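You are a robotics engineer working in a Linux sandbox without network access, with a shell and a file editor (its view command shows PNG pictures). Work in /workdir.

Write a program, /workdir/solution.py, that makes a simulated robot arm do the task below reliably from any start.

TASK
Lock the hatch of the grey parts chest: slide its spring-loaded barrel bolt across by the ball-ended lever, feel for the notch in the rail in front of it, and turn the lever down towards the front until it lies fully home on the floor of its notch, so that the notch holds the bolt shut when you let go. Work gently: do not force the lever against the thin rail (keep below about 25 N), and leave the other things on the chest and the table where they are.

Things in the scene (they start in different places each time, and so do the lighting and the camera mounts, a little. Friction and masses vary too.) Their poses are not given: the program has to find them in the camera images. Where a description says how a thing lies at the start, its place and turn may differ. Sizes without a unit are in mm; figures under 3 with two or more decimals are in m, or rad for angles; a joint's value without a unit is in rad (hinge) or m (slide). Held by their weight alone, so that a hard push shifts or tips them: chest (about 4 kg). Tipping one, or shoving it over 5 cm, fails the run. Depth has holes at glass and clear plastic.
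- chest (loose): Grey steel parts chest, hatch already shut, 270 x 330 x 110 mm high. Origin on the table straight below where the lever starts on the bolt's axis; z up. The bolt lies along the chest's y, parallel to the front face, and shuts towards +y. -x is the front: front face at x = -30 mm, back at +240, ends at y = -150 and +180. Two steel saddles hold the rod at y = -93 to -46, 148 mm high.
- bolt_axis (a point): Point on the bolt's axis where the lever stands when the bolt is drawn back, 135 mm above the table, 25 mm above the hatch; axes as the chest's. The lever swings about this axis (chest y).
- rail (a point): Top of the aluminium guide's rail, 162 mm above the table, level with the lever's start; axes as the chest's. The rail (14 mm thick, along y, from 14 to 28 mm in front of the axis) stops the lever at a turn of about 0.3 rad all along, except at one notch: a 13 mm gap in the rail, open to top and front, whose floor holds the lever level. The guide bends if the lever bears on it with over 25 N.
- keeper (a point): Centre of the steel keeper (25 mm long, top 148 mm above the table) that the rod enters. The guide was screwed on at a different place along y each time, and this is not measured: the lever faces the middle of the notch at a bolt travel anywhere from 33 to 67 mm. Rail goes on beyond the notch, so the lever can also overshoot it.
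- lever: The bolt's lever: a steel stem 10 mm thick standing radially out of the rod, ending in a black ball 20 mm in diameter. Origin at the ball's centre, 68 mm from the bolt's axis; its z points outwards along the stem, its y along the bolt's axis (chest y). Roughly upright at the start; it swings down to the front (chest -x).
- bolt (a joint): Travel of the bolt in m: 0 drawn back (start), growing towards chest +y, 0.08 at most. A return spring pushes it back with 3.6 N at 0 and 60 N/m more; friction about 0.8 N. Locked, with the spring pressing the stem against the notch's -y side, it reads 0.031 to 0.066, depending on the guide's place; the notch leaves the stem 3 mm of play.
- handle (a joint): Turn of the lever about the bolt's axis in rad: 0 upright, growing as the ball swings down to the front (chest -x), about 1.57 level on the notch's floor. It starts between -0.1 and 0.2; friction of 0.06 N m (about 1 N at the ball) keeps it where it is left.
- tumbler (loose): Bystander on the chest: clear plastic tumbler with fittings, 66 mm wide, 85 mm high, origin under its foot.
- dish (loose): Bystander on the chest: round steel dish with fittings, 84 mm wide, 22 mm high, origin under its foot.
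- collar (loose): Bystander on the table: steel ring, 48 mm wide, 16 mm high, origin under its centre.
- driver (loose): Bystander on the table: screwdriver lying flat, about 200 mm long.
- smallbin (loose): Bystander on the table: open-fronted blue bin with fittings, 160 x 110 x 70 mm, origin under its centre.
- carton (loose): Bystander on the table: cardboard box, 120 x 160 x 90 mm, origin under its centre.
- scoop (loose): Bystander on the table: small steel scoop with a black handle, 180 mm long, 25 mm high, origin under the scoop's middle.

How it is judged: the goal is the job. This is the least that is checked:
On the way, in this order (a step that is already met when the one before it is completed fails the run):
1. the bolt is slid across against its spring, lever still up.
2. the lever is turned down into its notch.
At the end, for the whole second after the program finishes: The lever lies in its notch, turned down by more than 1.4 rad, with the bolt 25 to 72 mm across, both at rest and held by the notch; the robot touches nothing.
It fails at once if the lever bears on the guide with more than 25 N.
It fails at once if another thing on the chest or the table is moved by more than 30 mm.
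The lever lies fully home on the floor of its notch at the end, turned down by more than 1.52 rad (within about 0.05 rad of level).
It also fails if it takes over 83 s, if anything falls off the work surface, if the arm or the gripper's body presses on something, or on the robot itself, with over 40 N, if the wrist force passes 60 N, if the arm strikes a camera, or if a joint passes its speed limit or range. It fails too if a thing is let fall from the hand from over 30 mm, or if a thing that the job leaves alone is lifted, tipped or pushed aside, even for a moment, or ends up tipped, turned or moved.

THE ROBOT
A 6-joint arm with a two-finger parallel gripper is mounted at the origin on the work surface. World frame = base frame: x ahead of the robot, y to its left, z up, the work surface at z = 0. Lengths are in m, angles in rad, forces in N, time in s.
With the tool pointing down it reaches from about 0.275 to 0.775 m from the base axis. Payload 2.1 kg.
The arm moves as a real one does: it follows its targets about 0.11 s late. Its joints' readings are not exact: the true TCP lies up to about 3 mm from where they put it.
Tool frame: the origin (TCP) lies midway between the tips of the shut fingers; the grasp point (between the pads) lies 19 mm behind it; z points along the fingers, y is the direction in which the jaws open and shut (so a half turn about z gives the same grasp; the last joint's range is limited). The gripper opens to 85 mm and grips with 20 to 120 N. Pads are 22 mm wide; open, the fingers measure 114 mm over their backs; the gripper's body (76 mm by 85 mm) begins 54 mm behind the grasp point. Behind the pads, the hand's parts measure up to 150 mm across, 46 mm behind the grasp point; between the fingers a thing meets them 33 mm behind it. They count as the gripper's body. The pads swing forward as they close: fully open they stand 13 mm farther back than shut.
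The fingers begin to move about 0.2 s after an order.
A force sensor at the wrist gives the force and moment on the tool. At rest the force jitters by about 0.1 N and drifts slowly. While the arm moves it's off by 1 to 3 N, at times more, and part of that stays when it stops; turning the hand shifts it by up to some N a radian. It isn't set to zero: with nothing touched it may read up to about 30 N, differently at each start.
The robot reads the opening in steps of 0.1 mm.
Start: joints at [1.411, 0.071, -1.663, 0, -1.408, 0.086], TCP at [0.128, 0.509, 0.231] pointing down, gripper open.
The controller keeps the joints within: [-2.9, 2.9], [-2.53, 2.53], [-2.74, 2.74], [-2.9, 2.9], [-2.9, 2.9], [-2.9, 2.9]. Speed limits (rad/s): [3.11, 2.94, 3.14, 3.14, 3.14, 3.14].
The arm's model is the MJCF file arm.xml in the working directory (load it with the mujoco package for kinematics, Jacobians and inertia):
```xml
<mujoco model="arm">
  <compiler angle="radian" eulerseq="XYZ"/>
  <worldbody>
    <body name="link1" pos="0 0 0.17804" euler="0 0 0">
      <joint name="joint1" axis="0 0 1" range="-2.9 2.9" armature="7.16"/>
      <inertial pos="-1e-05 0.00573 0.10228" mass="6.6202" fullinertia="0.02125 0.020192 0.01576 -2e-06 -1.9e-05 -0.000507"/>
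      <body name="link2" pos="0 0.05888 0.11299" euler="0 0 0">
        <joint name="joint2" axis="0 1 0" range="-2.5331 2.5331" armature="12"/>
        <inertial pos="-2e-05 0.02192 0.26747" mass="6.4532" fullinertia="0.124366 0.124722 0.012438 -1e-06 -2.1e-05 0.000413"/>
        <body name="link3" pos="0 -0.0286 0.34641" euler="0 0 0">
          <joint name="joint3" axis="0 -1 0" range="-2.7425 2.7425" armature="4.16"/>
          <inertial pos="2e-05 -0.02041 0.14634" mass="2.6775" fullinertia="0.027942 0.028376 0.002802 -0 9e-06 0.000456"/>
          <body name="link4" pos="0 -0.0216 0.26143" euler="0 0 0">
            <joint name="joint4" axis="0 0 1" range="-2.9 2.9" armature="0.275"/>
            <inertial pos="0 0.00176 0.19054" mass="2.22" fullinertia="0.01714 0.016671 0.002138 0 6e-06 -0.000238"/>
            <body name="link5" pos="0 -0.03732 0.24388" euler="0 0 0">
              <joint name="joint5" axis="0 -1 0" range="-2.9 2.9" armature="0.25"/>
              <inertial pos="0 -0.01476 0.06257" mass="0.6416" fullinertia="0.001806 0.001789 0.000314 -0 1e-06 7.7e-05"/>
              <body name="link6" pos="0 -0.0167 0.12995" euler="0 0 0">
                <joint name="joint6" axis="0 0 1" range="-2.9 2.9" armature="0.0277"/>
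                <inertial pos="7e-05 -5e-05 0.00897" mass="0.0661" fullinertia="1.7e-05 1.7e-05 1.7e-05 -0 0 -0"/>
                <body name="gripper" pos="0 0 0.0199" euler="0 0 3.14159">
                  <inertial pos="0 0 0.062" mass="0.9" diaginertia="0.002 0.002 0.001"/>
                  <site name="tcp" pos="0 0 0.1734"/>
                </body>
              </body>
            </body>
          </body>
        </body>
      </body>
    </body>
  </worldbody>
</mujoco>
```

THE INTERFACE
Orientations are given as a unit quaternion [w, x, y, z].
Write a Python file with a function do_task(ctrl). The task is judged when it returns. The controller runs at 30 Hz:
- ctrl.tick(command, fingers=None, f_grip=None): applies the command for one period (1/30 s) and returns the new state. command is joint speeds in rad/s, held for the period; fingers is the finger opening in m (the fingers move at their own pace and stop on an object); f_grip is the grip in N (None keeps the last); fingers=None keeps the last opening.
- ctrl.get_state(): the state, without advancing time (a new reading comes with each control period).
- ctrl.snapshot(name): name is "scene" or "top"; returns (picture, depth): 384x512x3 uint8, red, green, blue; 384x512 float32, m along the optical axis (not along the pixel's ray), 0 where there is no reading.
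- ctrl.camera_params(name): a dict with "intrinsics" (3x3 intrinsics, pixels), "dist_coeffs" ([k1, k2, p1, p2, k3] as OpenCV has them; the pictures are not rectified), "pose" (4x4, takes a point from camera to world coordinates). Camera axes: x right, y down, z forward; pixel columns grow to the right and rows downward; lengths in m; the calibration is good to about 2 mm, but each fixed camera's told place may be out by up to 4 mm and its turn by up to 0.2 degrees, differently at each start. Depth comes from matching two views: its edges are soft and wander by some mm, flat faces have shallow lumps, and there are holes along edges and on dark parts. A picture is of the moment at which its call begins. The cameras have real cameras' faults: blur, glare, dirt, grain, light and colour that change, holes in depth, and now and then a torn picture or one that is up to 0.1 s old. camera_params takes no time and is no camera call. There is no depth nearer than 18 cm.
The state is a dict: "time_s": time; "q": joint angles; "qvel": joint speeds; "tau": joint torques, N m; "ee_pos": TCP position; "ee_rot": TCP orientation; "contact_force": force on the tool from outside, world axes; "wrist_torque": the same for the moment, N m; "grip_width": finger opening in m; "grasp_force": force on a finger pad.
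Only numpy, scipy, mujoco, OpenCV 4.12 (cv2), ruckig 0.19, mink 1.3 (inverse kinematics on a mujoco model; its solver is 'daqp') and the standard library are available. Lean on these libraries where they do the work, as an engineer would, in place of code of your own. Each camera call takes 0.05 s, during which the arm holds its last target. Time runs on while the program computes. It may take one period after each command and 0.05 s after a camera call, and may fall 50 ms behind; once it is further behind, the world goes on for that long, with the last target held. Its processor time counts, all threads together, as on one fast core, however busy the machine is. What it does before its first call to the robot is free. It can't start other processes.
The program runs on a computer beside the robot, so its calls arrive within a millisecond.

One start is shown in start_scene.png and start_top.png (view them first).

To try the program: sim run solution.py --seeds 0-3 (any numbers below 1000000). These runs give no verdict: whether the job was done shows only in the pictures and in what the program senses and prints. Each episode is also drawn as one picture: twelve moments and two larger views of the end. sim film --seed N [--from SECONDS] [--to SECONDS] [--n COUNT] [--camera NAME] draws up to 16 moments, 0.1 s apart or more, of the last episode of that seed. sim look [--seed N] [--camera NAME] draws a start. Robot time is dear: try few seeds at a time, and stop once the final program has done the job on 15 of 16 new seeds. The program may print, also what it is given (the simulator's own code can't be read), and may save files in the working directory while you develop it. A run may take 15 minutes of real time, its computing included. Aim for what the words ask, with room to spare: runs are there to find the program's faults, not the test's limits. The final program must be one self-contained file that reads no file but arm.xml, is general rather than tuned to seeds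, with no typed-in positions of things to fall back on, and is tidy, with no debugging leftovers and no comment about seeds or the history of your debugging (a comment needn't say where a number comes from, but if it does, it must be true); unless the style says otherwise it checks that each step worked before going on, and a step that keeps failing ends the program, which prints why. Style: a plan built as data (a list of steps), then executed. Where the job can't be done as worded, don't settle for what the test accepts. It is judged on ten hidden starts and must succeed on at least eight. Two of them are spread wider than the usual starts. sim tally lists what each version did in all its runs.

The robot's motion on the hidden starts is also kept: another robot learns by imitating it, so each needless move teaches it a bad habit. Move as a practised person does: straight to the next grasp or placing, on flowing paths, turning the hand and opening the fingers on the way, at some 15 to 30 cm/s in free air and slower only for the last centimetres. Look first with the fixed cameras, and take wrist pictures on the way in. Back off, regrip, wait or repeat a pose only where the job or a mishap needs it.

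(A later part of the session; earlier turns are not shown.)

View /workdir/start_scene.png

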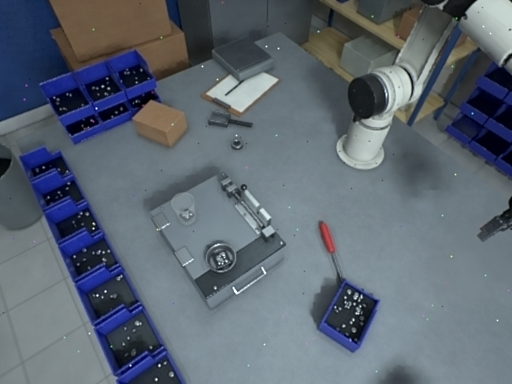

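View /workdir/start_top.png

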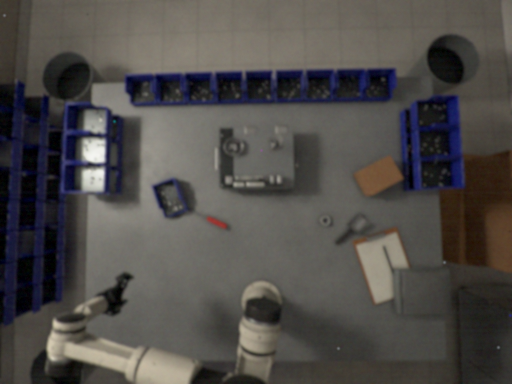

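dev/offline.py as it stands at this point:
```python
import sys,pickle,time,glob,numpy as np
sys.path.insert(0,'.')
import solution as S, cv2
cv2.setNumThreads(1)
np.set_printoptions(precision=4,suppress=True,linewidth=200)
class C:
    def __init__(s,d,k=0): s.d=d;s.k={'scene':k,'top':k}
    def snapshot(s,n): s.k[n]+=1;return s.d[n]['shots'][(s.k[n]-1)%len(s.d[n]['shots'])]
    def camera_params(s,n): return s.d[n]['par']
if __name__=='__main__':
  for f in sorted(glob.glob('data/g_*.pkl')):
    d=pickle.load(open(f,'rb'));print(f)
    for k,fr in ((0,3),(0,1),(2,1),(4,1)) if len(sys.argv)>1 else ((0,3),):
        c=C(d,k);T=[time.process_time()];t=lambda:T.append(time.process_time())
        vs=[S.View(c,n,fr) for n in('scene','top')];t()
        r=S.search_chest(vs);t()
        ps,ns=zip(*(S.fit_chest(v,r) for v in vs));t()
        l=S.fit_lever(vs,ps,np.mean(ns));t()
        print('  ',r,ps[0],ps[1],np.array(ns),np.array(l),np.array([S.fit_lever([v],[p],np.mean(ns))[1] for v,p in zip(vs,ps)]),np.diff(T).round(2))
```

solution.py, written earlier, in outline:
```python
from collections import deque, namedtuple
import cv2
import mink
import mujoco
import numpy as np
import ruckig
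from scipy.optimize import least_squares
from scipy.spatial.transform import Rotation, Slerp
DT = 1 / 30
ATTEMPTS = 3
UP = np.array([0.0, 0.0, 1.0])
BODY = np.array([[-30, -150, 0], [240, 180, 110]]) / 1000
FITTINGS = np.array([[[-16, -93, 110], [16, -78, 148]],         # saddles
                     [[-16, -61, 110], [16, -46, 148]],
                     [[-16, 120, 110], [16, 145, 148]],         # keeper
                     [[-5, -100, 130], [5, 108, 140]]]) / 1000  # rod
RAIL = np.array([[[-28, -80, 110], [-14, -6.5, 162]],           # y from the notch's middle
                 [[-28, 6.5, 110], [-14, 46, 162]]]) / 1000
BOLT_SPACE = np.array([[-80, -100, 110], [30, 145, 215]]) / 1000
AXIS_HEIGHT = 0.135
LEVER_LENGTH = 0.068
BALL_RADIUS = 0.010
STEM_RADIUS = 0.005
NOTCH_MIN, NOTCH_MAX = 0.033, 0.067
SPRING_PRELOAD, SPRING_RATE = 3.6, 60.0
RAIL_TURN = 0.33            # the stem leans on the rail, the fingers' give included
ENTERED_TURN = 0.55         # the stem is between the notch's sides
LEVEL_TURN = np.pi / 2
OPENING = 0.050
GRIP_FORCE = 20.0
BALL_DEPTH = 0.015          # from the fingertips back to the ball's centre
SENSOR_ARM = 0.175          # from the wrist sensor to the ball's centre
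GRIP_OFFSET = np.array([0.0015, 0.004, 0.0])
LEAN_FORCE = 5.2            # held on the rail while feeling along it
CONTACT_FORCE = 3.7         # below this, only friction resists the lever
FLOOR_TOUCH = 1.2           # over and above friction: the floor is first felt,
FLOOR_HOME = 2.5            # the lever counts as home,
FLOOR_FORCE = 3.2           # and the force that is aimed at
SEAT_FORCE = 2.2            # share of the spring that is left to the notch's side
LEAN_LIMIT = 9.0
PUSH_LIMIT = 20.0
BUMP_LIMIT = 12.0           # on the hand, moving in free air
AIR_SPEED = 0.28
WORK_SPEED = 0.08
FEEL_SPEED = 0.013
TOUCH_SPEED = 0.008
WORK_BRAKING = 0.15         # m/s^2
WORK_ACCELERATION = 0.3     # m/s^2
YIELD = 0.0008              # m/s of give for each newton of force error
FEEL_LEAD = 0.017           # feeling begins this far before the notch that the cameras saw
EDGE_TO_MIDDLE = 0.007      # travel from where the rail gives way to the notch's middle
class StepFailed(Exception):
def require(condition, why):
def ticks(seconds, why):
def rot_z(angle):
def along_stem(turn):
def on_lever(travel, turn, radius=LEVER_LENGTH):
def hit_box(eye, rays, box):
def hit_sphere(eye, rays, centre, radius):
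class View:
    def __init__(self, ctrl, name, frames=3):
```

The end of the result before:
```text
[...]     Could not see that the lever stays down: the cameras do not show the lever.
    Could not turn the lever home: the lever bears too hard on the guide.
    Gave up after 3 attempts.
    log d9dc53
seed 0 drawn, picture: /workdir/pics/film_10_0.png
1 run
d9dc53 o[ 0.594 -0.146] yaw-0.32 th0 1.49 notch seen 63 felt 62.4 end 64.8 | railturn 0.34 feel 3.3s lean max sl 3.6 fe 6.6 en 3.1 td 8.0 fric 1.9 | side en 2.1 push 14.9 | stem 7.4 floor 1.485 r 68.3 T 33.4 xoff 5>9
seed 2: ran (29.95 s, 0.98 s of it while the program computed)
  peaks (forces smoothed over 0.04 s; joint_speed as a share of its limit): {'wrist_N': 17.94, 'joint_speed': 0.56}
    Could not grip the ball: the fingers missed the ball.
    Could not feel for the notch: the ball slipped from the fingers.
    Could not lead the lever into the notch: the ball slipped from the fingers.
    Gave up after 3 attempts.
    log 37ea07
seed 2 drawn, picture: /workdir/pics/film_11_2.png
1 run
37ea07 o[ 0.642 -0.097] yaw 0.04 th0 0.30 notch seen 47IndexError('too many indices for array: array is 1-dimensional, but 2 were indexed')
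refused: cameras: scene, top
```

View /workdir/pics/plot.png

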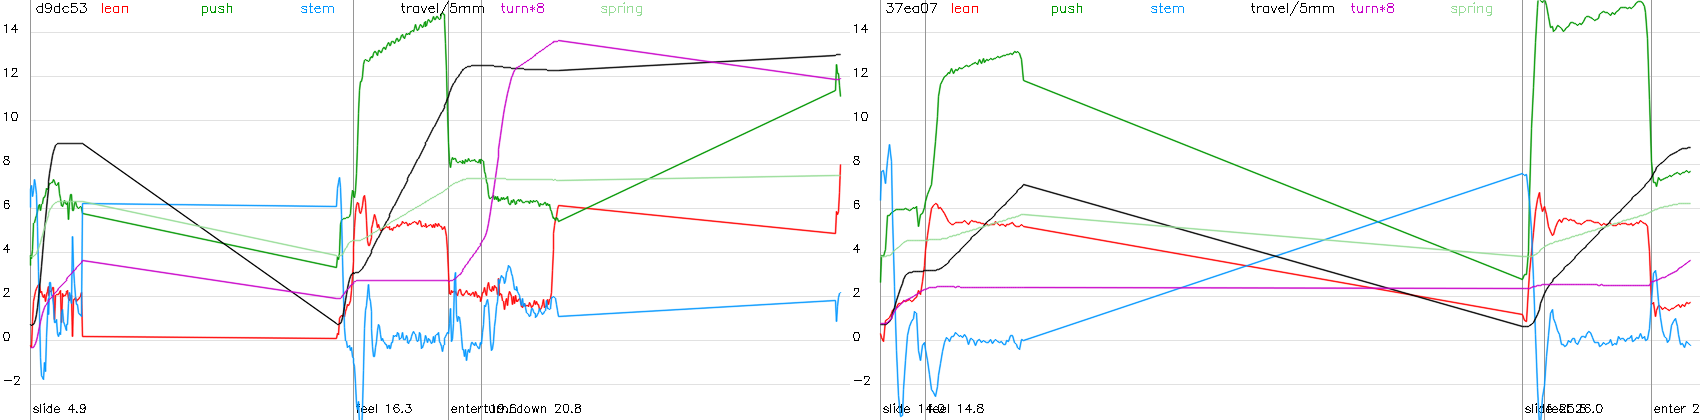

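```bash
cd /workdir; cat > dev/mz.py <<'E'
import pickle,sys,numpy as np
for h in sys.argv[1:]:
    d=pickle.load(open(f'data/l_{h}.pkl','rb'));L=d['log'];C=d['seen']['C'];print(h)
    i=0
    while i<len(L):
        ph=L[i]['ph'];n=1 if ph=='grip' else 5
        G=[l for l in L[i:i+n] if l['ph']==ph];i+=len(G)
        if ph not in('grip','slide','feel','enter','turn_down','let_go'): continue
        if ph=='grip' and G[0]['grip_width']>.045: continue
        if ph in('feel','enter','turn_down') and (i//5)%3: continue
        w=np.mean([np.r_[l['contact_force'],l['wrist_torque']]-l['zero'] for l in G],0);M=w[3:]@C;F=w[:3]@C
        print(f"  {G[0]['time_s']:5.2f} {ph:9} w {G[-1]['grip_width']*1e3:4.1f} g {G[-1]['grasp_force']:4.1f} F {F[0]:5.1f} {F[1]:5.1f} {F[2]:5.1f} M {M[0]:6.3f} {M[1]:6.3f} {M[2]:6.3f} xoff {M[2]/M[0]*175:6.1f}", '' if G[-1]['lv'] is None else f"turn {G[-1]['lv'][4]:.2f}")
E
python3 dev/mz.py d9dc53 37ea07 4fcf5d ac1abd
```

View /workdir/pics/film_10_0.png

```text
d9dc53
   4.70 grip      w 41.7 g  0.0 F  -0.1  -0.1  -0.0 M  0.001 -0.002  0.009 xoff 1302.7 
   4.73 grip      w 36.7 g  0.0 F   0.0  -0.2   0.0 M -0.006 -0.002  0.008 xoff -233.6 
   4.77 grip      w 31.7 g  0.0 F  -0.1  -0.3  -0.1 M  0.006  0.004 -0.002 xoff  -65.1 
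   4.80 grip      w 26.8 g  2.7 F  -0.5  -4.8   2.3 M -0.952  0.026 -0.057 xoff   10.5 
   4.83 grip      w 21.8 g  2.5 F  -0.6  -5.3   3.8 M -0.948  0.066 -0.051 xoff    9.4 
   4.87 grip      w 18.3 g 19.6 F  -0.3  -2.8   6.0 M -0.595  0.002 -0.021 xoff    6.1 
   4.90 slide     w 18.2 g 19.4 F   0.9  -4.2   6.9 M -0.781 -0.188 -0.025 xoff    5.6 turn -0.04
   5.07 slide     w 18.2 g 19.5 F   1.8  -6.3   4.7 M -1.025 -0.411 -0.036 xoff    6.2 turn 0.05
   5.23 slide     w 18.1 g 19.5 F   2.2  -6.6  -1.1 M -1.092 -0.393 -0.061 xoff    9.8 turn 0.17
   5.40 slide     w 17.9 g 19.6 F   1.3  -7.0   1.0 M -1.200 -0.336 -0.022 xoff    3.2 turn 0.22
   5.57 slide     w 17.9 g 19.7 F   1.2  -7.2   2.7 M -1.255 -0.298 -0.019 xoff    2.6 turn 0.25
   5.73 slide     w 17.7 g 19.5 F   1.5  -7.2   1.1 M -1.242 -0.278 -0.037 xoff    5.2 turn 0.28
   5.90 slide     w 17.4 g 19.4 F   1.4  -6.3   1.3 M -1.101 -0.265 -0.034 xoff    5.4 turn 0.32
   6.07 slide     w 17.4 g 19.4 F   1.4  -6.1   1.3 M -1.087 -0.312 -0.057 xoff    9.2 turn 0.35
   6.23 slide     w 16.1 g 18.9 F   0.2  -6.3   2.8 M -1.080 -0.098 -0.017 xoff    2.7 turn 0.38
   6.40 slide     w 15.6 g 18.0 F   0.4  -6.2   2.8 M -1.068 -0.143 -0.047 xoff    7.6 turn 0.41
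   6.57 slide     w 15.2 g 18.3 F   0.2  -6.0   2.6 M -1.044 -0.091 -0.057 xoff    9.5 turn 0.44
   6.73 slide     w 14.0 g 18.0 F  -5.6  -5.6   8.8 M -1.009  0.818 -0.046 xoff    7.9 turn 0.45
  15.49 grip      w 41.7 g  0.0 F  -0.1  -0.0  -0.1 M  0.001 -0.005 -0.000 xoff  -72.8 
  15.53 grip      w 36.7 g  0.0 F  -0.1  -0.0  -0.1 M -0.017  0.007  0.015 xoff -155.2 
  15.56 grip      w 31.7 g  0.0 F  -0.0  -0.2  -0.1 M  0.001  0.001  0.005 xoff 1317.4 
  15.59 grip      w 26.8 g  2.7 F  -0.5  -4.9   2.6 M -0.958  0.069 -0.027 xoff    4.9 
  15.62 grip      w 21.8 g  2.5 F  -0.5  -4.8   3.5 M -0.933  0.114 -0.039 xoff    7.3 
  15.66 grip      w 18.3 g 19.6 F  -1.3  -2.6   5.9 M -0.580  0.232 -0.028 xoff    8.4 
  15.69 slide     w 18.2 g 19.3 F  -0.9  -3.9   6.8 M -0.774  0.156 -0.018 xoff    4.0 turn 0.24
  15.86 slide     w 18.2 g 19.5 F   0.8  -5.0   1.5 M -0.968 -0.145 -0.025 xoff    4.5 turn 0.27
  16.02 slide     w 18.2 g 19.5 F   1.7  -5.3   0.2 M -1.013 -0.314 -0.045 xoff    7.7 turn 0.31
  16.19 slide     w 18.2 g 19.6 F   3.4  -6.4   0.3 M -1.175 -0.637 -0.039 xoff    5.8 turn 0.32
  16.62 feel      w 18.2 g 20.0 F   3.9 -12.1   3.3 M -2.223 -0.798 -0.059 xoff    4.6 turn 0.34
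  17.12 feel      w 18.2 g 19.9 F   4.2 -12.7   2.0 M -2.299 -0.814 -0.059 xoff    4.5 turn 0.34
  17.62 feel      w 18.2 g 20.0 F   4.0 -13.1   1.8 M -2.376 -0.832 -0.066 xoff    4.9 turn 0.34
  18.12 feel      w 18.2 g 20.0 F   4.4 -13.6   1.7 M -2.439 -0.864 -0.065 xoff    4.7 turn 0.34
  18.62 feel      w 18.2 g 20.0 F   4.3 -13.7   1.6 M -2.510 -0.861 -0.065 xoff    4.6 turn 0.34
  19.12 feel      w 18.2 g 20.0 F   4.2 -14.2   1.9 M -2.562 -0.851 -0.068 xoff    4.6 turn 0.34
  19.62 enter     w 18.2 g 19.7 F   1.3  -7.6   1.3 M -1.422 -0.322 -0.046 xoff    5.7 turn 0.34
  20.12 enter     w 18.2 g 19.7 F   1.8  -8.1   0.3 M -1.420 -0.384 -0.047 xoff    5.8 turn 0.43
  20.62 enter     w 18.2 g 19.9 F   1.5  -8.0   0.8 M -1.425 -0.307 -0.055 xoff    6.7 turn 0.55
  21.12 turn_down w 18.2 g 19.4 F   1.2  -6.2   2.1 M -1.133 -0.188 -0.052 xoff    8.0 turn 0.92
  21.62 turn_down w 18.1 g 19.4 F  -3.6  -6.1   2.4 M -1.105  0.513 -0.070 xoff   11.1 turn 1.45
  22.12 turn_down w 18.0 g 19.5 F  -2.3  -6.3   1.6 M -1.101  0.294 -0.069 xoff   11.0 turn 1.57
  22.62 turn_down w 18.0 g 19.5 F  -1.8  -6.4   1.6 M -1.101  0.216 -0.071 xoff   11.3 turn 1.63
  23.12 turn_down w 17.9 g 19.5 F  -2.8  -5.9   2.4 M -1.018  0.355 -0.067 xoff   11.4 turn 1.69
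  23.52 let_go    w 17.9 g 19.5 F  -1.8  -5.1   4.8 M -0.861  0.211 -0.067 xoff   13.7 
  23.69 let_go    w 36.2 g  0.0 F  -0.4  -0.8   0.9 M -0.160  0.040 -0.011 xoff   11.6 
  33.02 grip      w 41.7 g  0.0 F  -0.1  -0.0  -0.1 M  0.000  0.005  0.009 xoff 32146.0 
  33.05 grip      w 36.7 g  0.0 F  -0.0   0.1   0.0 M -0.000  0.008  0.010 xoff -20764.5 
  33.08 grip      w 31.7 g  1.7 F  -0.3  -1.5   1.2 M -0.536  0.018 -0.015 xoff    4.8 
  33.12 grip      w 26.8 g  7.0 F  -1.7 -13.8   4.0 M -2.663  0.310 -0.102 xoff    6.7 
  33.15 grip      w 21.9 g  8.6 F  -1.5 -17.3   4.9 M -3.308  0.320 -0.121 xoff    6.4 
  33.18 grip      w 18.2 g 19.8 F  -1.1  -9.9   5.0 M -1.982  0.239 -0.042 xoff    3.7 
  33.22 turn_down w 18.1 g 19.5 F  -1.1 -10.6   6.5 M -2.078  0.200 -0.065 xoff    5.4 turn 1.48
  33.38 turn_down w 18.1 g 19.5 F  -1.8  -9.1   9.3 M -1.810  0.272 -0.050 xoff    4.8 turn 1.48
37ea07
   4.62 grip      w 41.7 g  0.0 F   0.1  -0.1   0.0 M  0.005  0.006 -0.002 xoff  -84.0 
   4.65 grip      w 36.7 g  0.0 F   0.1  -0.1  -0.1 M -0.002  0.003 -0.003 xoff  208.0 
   4.68 grip      w 31.8 g  2.6 F  -0.2  -6.3   3.2 M -1.057  0.003  0.074 xoff  -12.3 
   4.72 grip      w 26.8 g  2.4 F   1.1  -5.7   3.1 M -0.954 -0.096  0.072 xoff  -13.1 
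   4.75 grip      w 21.8 g  2.5 F   0.8  -5.4   3.6 M -0.978 -0.076  0.067 xoff  -11.9 
   4.78 grip      w 16.8 g  4.1 F   0.8  -5.4   4.0 M -0.884 -0.061  0.070 xoff  -13.9 
   4.82 grip      w 14.8 g 17.1 F  -1.0  -3.2   7.3 M -0.613  0.277  0.063 xoff  -18.0 
  13.78 grip      w 41.7 g  0.0 F   0.2   0.1  -0.1 M  0.005  0.003 -0.003 xoff  -84.6 
  13.81 grip      w 36.7 g  0.0 F   0.0   0.1  -0.0 M  0.008 -0.017 -0.008 xoff -164.0 
  13.84 grip      w 31.8 g  2.4 F   0.5  -6.0   4.0 M -0.981 -0.052  0.064 xoff  -11.4 
  13.88 grip      w 26.8 g  2.6 F   0.7  -5.8   3.0 M -1.001 -0.060  0.064 xoff  -11.2 
  13.91 grip      w 21.8 g  2.5 F   0.6  -5.5   3.6 M -0.963 -0.060  0.065 xoff  -11.8 
  13.94 grip      w 16.9 g 17.1 F   0.1  -1.8   6.3 M -0.461  0.054  0.028 xoff  -10.7 
  13.97 slide     w 16.1 g 18.7 F   0.5  -4.4   7.9 M -0.808  0.035  0.073 xoff  -15.9 turn 0.10
  14.14 slide     w 16.1 g 18.9 F   1.2  -5.5   2.9 M -1.027 -0.191  0.088 xoff  -15.0 turn 0.18
  14.31 slide     w 16.1 g 19.0 F   2.1  -5.5  -1.6 M -1.038 -0.372  0.082 xoff  -13.8 turn 0.23
  14.47 slide     w 16.1 g 19.0 F   1.3  -5.6   1.4 M -1.046 -0.269  0.077 xoff  -12.9 turn 0.25
  14.64 slide     w 15.3 g 18.6 F   2.8  -5.5   0.4 M -1.011 -0.508  0.070 xoff  -12.2 turn 0.29
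  15.14 feel      w 15.3 g 19.2 F   4.7 -11.8   1.7 M -2.125 -0.896  0.149 xoff  -12.3 turn 0.30
  15.64 feel      w 15.3 g 19.3 F   4.9 -12.3   1.5 M -2.206 -0.901  0.153 xoff  -12.1 turn 0.30
  16.14 feel      w 15.3 g 19.3 F   4.7 -12.9   1.4 M -2.264 -0.883  0.149 xoff  -11.5 turn 0.30
  25.38 grip      w 41.7 g  0.0 F  -0.0  -0.1  -0.0 M -0.009  0.008  0.003 xoff  -55.3 
  25.42 grip      w 36.7 g  0.0 F  -0.0  -0.0  -0.1 M  0.012 -0.000 -0.004 xoff  -63.5 
  25.45 grip      w 31.8 g  3.2 F  -0.7  -7.7   3.3 M -1.295  0.066  0.058 xoff   -7.8 
  25.48 grip      w 26.8 g  3.3 F   0.2  -7.6   4.7 M -1.346 -0.049  0.068 xoff   -8.8 
  25.52 grip      w 21.8 g  3.6 F   0.5  -7.8   5.0 M -1.416 -0.080  0.081 xoff  -10.0 
  25.55 grip      w 16.8 g  7.3 F   0.8  -7.7   5.0 M -1.219 -0.129  0.073 xoff  -10.4 
  25.58 grip      w 15.4 g 17.7 F  -0.7  -2.6   7.6 M -0.477  0.188  0.057 xoff  -20.9 
  25.62 slide     w 15.3 g 18.6 F   0.6  -5.0   7.0 M -0.913 -0.038  0.087 xoff  -16.7 turn 0.29
  25.78 slide     w 15.3 g 20.1 F   6.2 -14.1   0.5 M -2.517 -1.077  0.183 xoff  -12.8 turn 0.31
  25.95 slide     w 15.3 g 20.0 F   6.2 -15.1  -0.4 M -2.705 -1.118  0.180 xoff  -11.6 turn 0.31
  26.35 feel      w 15.3 g 19.7 F   5.2 -14.1   1.6 M -2.500 -0.919  0.189 xoff  -13.2 turn 0.31
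  26.85 feel      w 15.3 g 19.6 F   4.8 -14.5   1.5 M -2.560 -0.895  0.180 xoff  -12.3 turn 0.31
  27.35 feel      w 15.3 g 19.6 F   4.6 -14.7   1.7 M -2.644 -0.877  0.185 xoff  -12.3 turn 0.31
  27.85 feel      w 15.3 g 18.3 F   3.0 -10.9   1.8 M -1.908 -0.556  0.145 xoff  -13.3 turn 0.31
  28.28 enter     w 15.3 g 18.1 F   1.1  -7.4   1.2 M -1.319 -0.200  0.097 xoff  -12.9 turn 0.40
4fcf5d
   4.08 grip      w 41.7 g  0.0 F   0.1  -0.0  -0.1 M -0.000  0.006 -0.001 xoff  662.7 
   4.11 grip      w 36.7 g  3.1 F  -0.4  -6.5   4.1 M -1.205  0.125 -0.003 xoff    0.5 
   4.14 grip      w 31.8 g  2.4 F  -0.0  -5.4   3.5 M -0.952  0.049  0.007 xoff   -1.3 
   4.17 grip      w 26.8 g  2.6 F   0.0  -5.4   3.7 M -0.989  0.013  0.002 xoff   -0.4 
   4.21 grip      w 21.8 g  2.6 F  -0.0  -5.7   3.3 M -0.984  0.035  0.008 xoff   -1.4 
   4.24 grip      w 18.3 g 19.6 F  -0.6  -3.6   5.8 M -0.708  0.122 -0.005 xoff    1.4 
   4.28 slide     w 18.2 g 19.4 F  -0.2  -4.5   7.7 M -0.820  0.077  0.006 xoff   -1.3 turn 0.16
   4.44 slide     w 18.2 g 19.5 F   1.2  -6.2   2.2 M -1.056 -0.171  0.007 xoff   -1.1 turn 0.20
   4.61 slide     w 18.2 g 19.5 F   1.8  -6.7   0.6 M -1.129 -0.251 -0.009 xoff    1.3 turn 0.22
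   4.78 slide     w 18.2 g 19.5 F   1.7  -6.5   0.9 M -1.160 -0.292 -0.013 xoff    2.0 turn 0.24
   4.94 slide     w 18.2 g 19.5 F   1.6  -6.5   0.8 M -1.115 -0.316 -0.005 xoff    0.7 turn 0.26
   5.11 slide     w 18.2 g 19.5 F   1.8  -5.6   0.7 M -0.946 -0.332  0.004 xoff   -0.8 turn 0.28
   5.28 slide     w 18.2 g 19.5 F   1.6  -5.6   0.7 M -0.941 -0.315 -0.001 xoff    0.2 turn 0.30
   5.44 slide     w 18.2 g 19.5 F   1.8  -5.5   1.0 M -0.937 -0.312  0.001 xoff   -0.2 turn 0.32
   5.61 slide     w 18.2 g 19.5 F   1.6  -5.4   0.9 M -0.934 -0.304  0.004 xoff   -0.7 turn 0.34
   5.78 slide     w 18.2 g 19.6 F   2.3  -5.5   1.1 M -0.951 -0.432  0.005 xoff   -0.9 turn 0.36
   5.94 slide     w 18.2 g 19.6 F   3.1  -5.6   1.2 M -0.981 -0.604 -0.006 xoff    1.1 turn 0.36
   5.97 feel      w 18.2 g 19.7 F   4.2  -7.4   0.6 M -1.281 -0.807  0.006 xoff   -0.9 turn 0.37
   6.54 enter     w 18.2 g 19.8 F   1.1  -7.1   3.2 M -1.216 -0.227 -0.008 xoff    1.1 turn 0.33
   7.04 enter     w 18.2 g 19.7 F   1.8  -7.1   0.6 M -1.232 -0.329 -0.022 xoff    3.2 turn 0.42
   7.54 enter     w 18.2 g 19.8 F   1.3  -7.3   1.0 M -1.245 -0.276 -0.027 xoff    3.7 turn 0.54
   7.91 turn_down w 18.2 g 19.9 F   1.0  -5.5   2.5 M -0.957 -0.193 -0.028 xoff    5.1 turn 0.73
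   8.41 turn_down w 18.2 g 20.4 F  -0.2  -5.5   1.7 M -0.936 -0.001 -0.031 xoff    5.8 turn 1.31
   8.91 turn_down w 18.2 g 20.6 F  -1.1  -5.6   1.5 M -0.943  0.102 -0.035 xoff    6.4 turn 1.55
   9.41 turn_down w 18.2 g 20.6 F  -0.7  -5.2   1.6 M -0.877  0.066 -0.023 xoff    4.7 turn 1.61
  10.01 let_go    w 18.2 g 20.8 F  -1.1  -4.6   5.6 M -0.748  0.117 -0.003 xoff    0.8 
  10.18 let_go    w 36.5 g  0.0 F  -0.2  -1.0   1.4 M -0.138  0.024 -0.000 xoff    0.6 
ac1abd
   4.41 grip      w 41.7 g  0.0 F  -0.1   0.1  -0.1 M  0.000 -0.006 -0.007 xoff -11044.0 
   4.44 grip      w 36.7 g  0.0 F  -0.2   0.0  -0.1 M  0.008 -0.005 -0.013 xoff -291.6 
   4.47 grip      w 31.7 g  0.0 F  -0.1   0.1   0.0 M -0.002  0.010  0.007 xoff -688.3 
   4.51 grip      w 26.7 g  1.2 F  -0.1  -0.7   0.4 M -0.315 -0.007  0.015 xoff   -8.1 
   4.54 grip      w 21.8 g  2.5 F  -0.1  -4.9   3.1 M -0.940  0.031  0.016 xoff   -2.9 
   4.58 grip      w 18.3 g 19.6 F  -0.9  -2.9   5.4 M -0.606  0.191  0.017 xoff   -4.9 
   4.61 slide     w 18.2 g 19.4 F   0.1  -4.0   6.8 M -0.769  0.016  0.029 xoff   -6.6 turn 0.06
   4.78 slide     w 18.2 g 19.6 F   1.4  -5.1   1.6 M -1.000 -0.273  0.041 xoff   -7.2 turn 0.15
   4.94 slide     w 18.2 g 19.8 F   2.3  -5.8  -3.4 M -1.032 -0.486  0.019 xoff   -3.2 turn 0.20
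   5.11 slide     w 18.2 g 19.9 F   1.6  -6.2   0.7 M -1.062 -0.326  0.043 xoff   -7.0 turn 0.22
   5.28 slide     w 18.2 g 19.9 F   1.5  -6.0   1.2 M -1.067 -0.296  0.030 xoff   -4.9 turn 0.24
   5.44 slide     w 18.2 g 20.0 F   1.5  -6.1   1.4 M -1.078 -0.289  0.030 xoff   -4.8 turn 0.26
   5.61 slide     w 18.2 g 19.9 F   1.7  -6.0   1.0 M -1.080 -0.321  0.018 xoff   -3.0 turn 0.27
   5.78 slide     w 18.2 g 19.9 F   1.7  -5.9   0.7 M -1.065 -0.334  0.015 xoff   -2.5 turn 0.29
   5.94 slide     w 18.2 g 19.9 F   1.8  -5.8   0.7 M -1.048 -0.354  0.012 xoff   -2.0 turn 0.31
   6.11 slide     w 18.2 g 19.9 F   2.5  -5.6   1.1 M -0.987 -0.479  0.004 xoff   -0.7 turn 0.33
   6.41 feel      w 18.2 g 20.1 F   4.8  -9.9   0.1 M -1.763 -0.879  0.091 xoff   -9.0 turn 0.34
   6.91 feel      w 18.2 g 20.2 F   4.0 -10.6   1.4 M -1.868 -0.748  0.084 xoff   -7.9 turn 0.34
   7.41 feel      w 18.2 g 20.1 F   2.7  -8.8   1.8 M -1.529 -0.539  0.077 xoff   -8.8 turn 0.34
   7.88 enter     w 18.2 g 20.0 F   1.5  -7.3   0.8 M -1.298 -0.315  0.012 xoff   -1.6 turn 0.39
   8.38 enter     w 18.2 g 20.0 F   1.1  -7.3   1.4 M -1.281 -0.243  0.006 xoff   -0.8 turn 0.50
   8.91 turn_down w 18.2 g 20.3 F   1.1  -5.8   2.3 M -1.009 -0.139 -0.004 xoff    0.7 turn 0.73
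   9.41 turn_down w 18.2 g 20.7 F  -0.8  -5.8   2.1 M -0.994  0.032 -0.018 xoff    3.2 turn 1.30
   9.91 turn_down w 18.2 g 20.9 F  -1.2  -5.6   1.5 M -0.984  0.134 -0.015 xoff    2.7 turn 1.55
  10.41 turn_down w 18.2 g 20.9 F  -1.0  -5.3   1.4 M -0.936  0.070 -0.012 xoff    2.2 turn 1.60
  10.91 turn_down w 18.2 g 21.1 F  -1.5  -4.4   5.6 M -0.824  0.198  0.000 xoff   -0.1 turn 1.65
  11.07 let_go    w 18.2 g 21.1 F  -1.1  -4.1   5.6 M -0.778  0.133  0.002 xoff   -0.5 
  11.24 let_go    w 36.5 g  0.0 F  -0.2  -0.7   0.9 M -0.154  0.023 -0.003 xoff    2.9
```

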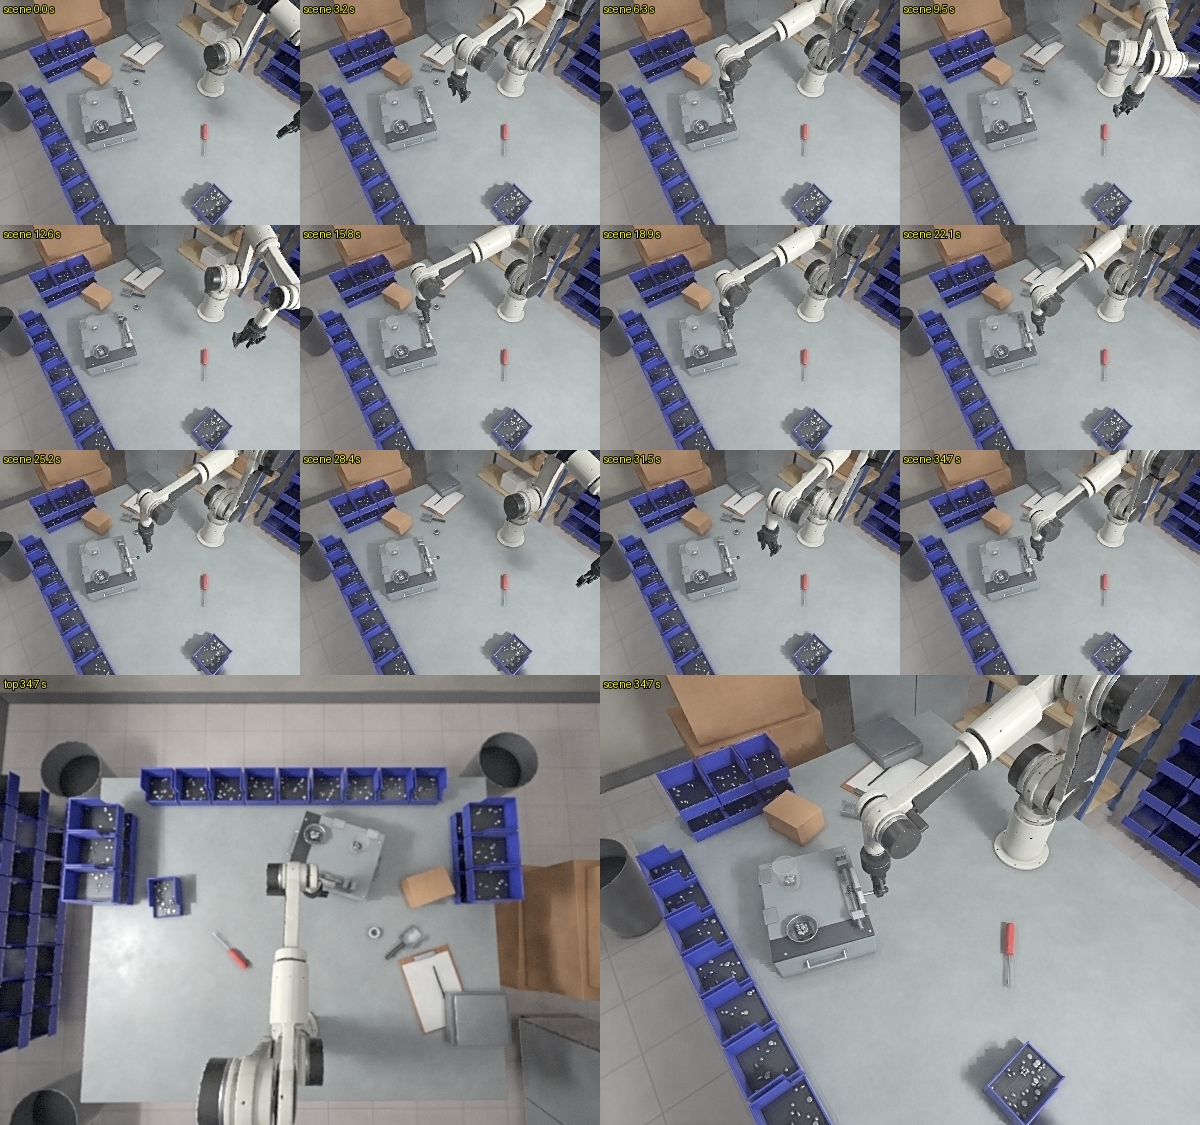

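```bash
cd /workdir; cat > dev/endview.py <<'E'
import sys,pickle,numpy as np,cv2
sys.path.insert(0,'.');sys.path.insert(0,'dev')
import solution as S
from offline import C
rows=[]
for h,k in [a.split(':') for a in sys.argv[1:]]:
    k=int(k);d=pickle.load(open(f'data/s_{h}.pkl','rb'));c=C(d)
    vs=[S.View(c,n) for n in('scene','top')];r=S.search_chest(vs);p,n=S.fit_chest(vs[0],r)
    v=S.View(C(d,k),'scene');pt=S.Patch(v,p,S.BOLT_SPACE);m0=pt.misfit(p,n,None)
    print(h,[round(pt.misfit(p,n,(n,t))-m0,2) for t in np.linspace(.55,1.7,12)],[round(pt.misfit(p,n,(0,t))-m0,2) for t in(0,.15,.3)])
    w=S.rot_z(p[2])@S.on_lever(n,1.571)+[p[0],p[1],0]
    u=cv2.projectPoints(((w-v.eye)@v.axes)[None],np.zeros(3),np.zeros(3),*v.lens)[0][0,0];s=6
    M=np.array([[s,0,200-s*u[0]],[0,s,200-s*u[1]]])
    I=cv2.warpAffine(d['scene']['shots'][k][0][...,::-1].copy(),M,(400,400),flags=cv2.INTER_CUBIC)
    z=v.eye[2]+v.rays[...,2]*v.depth;Z=cv2.applyColorMap(np.clip(z/.3*255,0,255).astype(np.uint8),cv2.COLORMAP_TURBO);Z[v.depth==0]=0
    Z=cv2.warpAffine(Z,M,(400,400),flags=0)
    for J in(I,Z): cv2.circle(J,(200,200),21,(0,0,255))
    rows.append(np.vstack([I,Z]))
cv2.imwrite('pics/end.png',np.hstack(rows))
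E
python3 dev/endview.py d9dc53:6 4fcf5d:3 ac1abd:3
cat > dev/col.py <<'E'
import sys,pickle,numpy as np,cv2
sys.path.insert(0,'.');sys.path.insert(0,'dev')
import solution as S
from offline import C
rows=[]
for f in sys.argv[1:]:
    d=pickle.load(open(f'data/{f}.pkl','rb'));c=C(d)
    vs=[S.View(c,n) for n in('scene','top')];r=S.search_chest(vs);res=[];col=[]
    for v in vs:
        p,n=S.fit_chest(v,r);td=S.fit_lever([v],[p],n)[1]
        im=np.mean([x[0] for x in d[v.name]['shots'][:3]],0);g=np.log(im.mean(-1)+20).astype(np.float32)
        pl=[(y,t) for y in np.arange(-.004,.0041,.001) for t in np.arange(-.16,.36,.01)]
        W=np.array([S.on_lever(*q) for q in pl])@S.rot_z(p[2]).T+[p[0],p[1],0];cam=(W-v.eye)@v.axes
        u=cv2.projectPoints(cam,np.zeros(3),np.zeros(3),*v.lens)[0];R=v.lens[0][0,0]*.01/cam[:,2].mean()
        a=np.linspace(0,2*np.pi,24,endpoint=False);ring=np.c_[np.cos(a),np.sin(a)]
        i,o=(cv2.remap(g,(u+ring*rr).astype(np.float32),None,cv2.INTER_LINEAR) for rr in(R-1.,R+1.))
        sc=np.tanh((o-i)/.5).mean(1);k=sc.argmax();res.append((round(td,2),np.round(pl[k],3),round(sc[k],2),W[k].round(4)))
        s=12;M=np.array([[s,0,125-s*u[k,0,0]],[0,s,125-s*u[k,0,1]]])
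        I=cv2.warpAffine(im.astype(np.uint8)[...,::-1].copy(),M,(250,250),flags=cv2.INTER_CUBIC);cv2.circle(I,(125,125),int(R*s),(0,0,255));col.append(I)
    print(f,*res);rows.append(np.vstack(col))
cv2.imwrite('pics/col.png',np.hstack(rows))
E
python3 dev/col.py g_d9dc53 g_4fcf5d g_37ea07 g_ac1abd
```

View /workdir/pics/end.png

View /workdir/pics/col.png

```text
d9dc53 [np.float64(7.56), np.float64(9.09), np.float64(10.01), np.float64(10.12), np.float64(8.68), np.float64(6.98), np.float64(3.66), np.float64(-0.06), np.float64(-3.98), np.float64(-6.61), np.float64(-5.26), np.float64(-2.49)] [np.float64(2.81), np.float64(3.28), np.float64(4.79)]
4fcf5d [np.float64(9.34), np.float64(8.16), np.float64(6.51), np.float64(5.16), np.float64(3.25), np.float64(1.5), np.float64(-1.24), np.float64(-3.08), np.float64(-4.48), np.float64(-5.15), np.float64(-5.08), np.float64(-3.37)] [np.float64(2.84), np.float64(3.28), np.float64(7.28)]
ac1abd [np.float64(9.18), np.float64(9.52), np.float64(9.01), np.float64(8.33), np.float64(6.74), np.float64(4.44), np.float64(2.31), np.float64(0.01), np.float64(-2.24), np.float64(-3.8), np.float64(-5.03), np.float64(-4.59)] [np.float64(2.34), np.float64(5.03), np.float64(7.54)]
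g_d9dc53 (np.float64(0.0), array([ 0.001, -0.06 ]), np.float32(0.57), array([ 0.5943, -0.148 ,  0.2029])) (np.float64(-0.08), array([-0.004,  0.13 ]), np.float32(0.3), array([ 0.5889, -0.1454,  0.2024]))
g_4fcf5d (np.float64(0.16), array([0.001, 0.14 ]), np.float32(0.65), array([0.6359, 0.0913, 0.2023])) (np.float64(0.18), array([0.  , 0.17]), np.float32(0.51), array([0.6299, 0.0942, 0.202 ]))
g_37ea07 (np.float64(0.02), array([-0.001,  0.1  ]), np.float32(0.77), array([ 0.6317, -0.095 ,  0.2027])) (np.float64(0.12), array([-0.004,  0.18 ]), np.float32(0.55), array([ 0.6324, -0.1052,  0.2019]))
g_ac1abd (np.float64(0.06), array([-0.001,  0.08 ]), np.float32(0.78), array([ 0.6102, -0.0924,  0.2028])) (np.float64(0.08), array([-0.001,  0.14 ]), np.float32(0.51), array([ 0.6068, -0.0978,  0.2023]))
```

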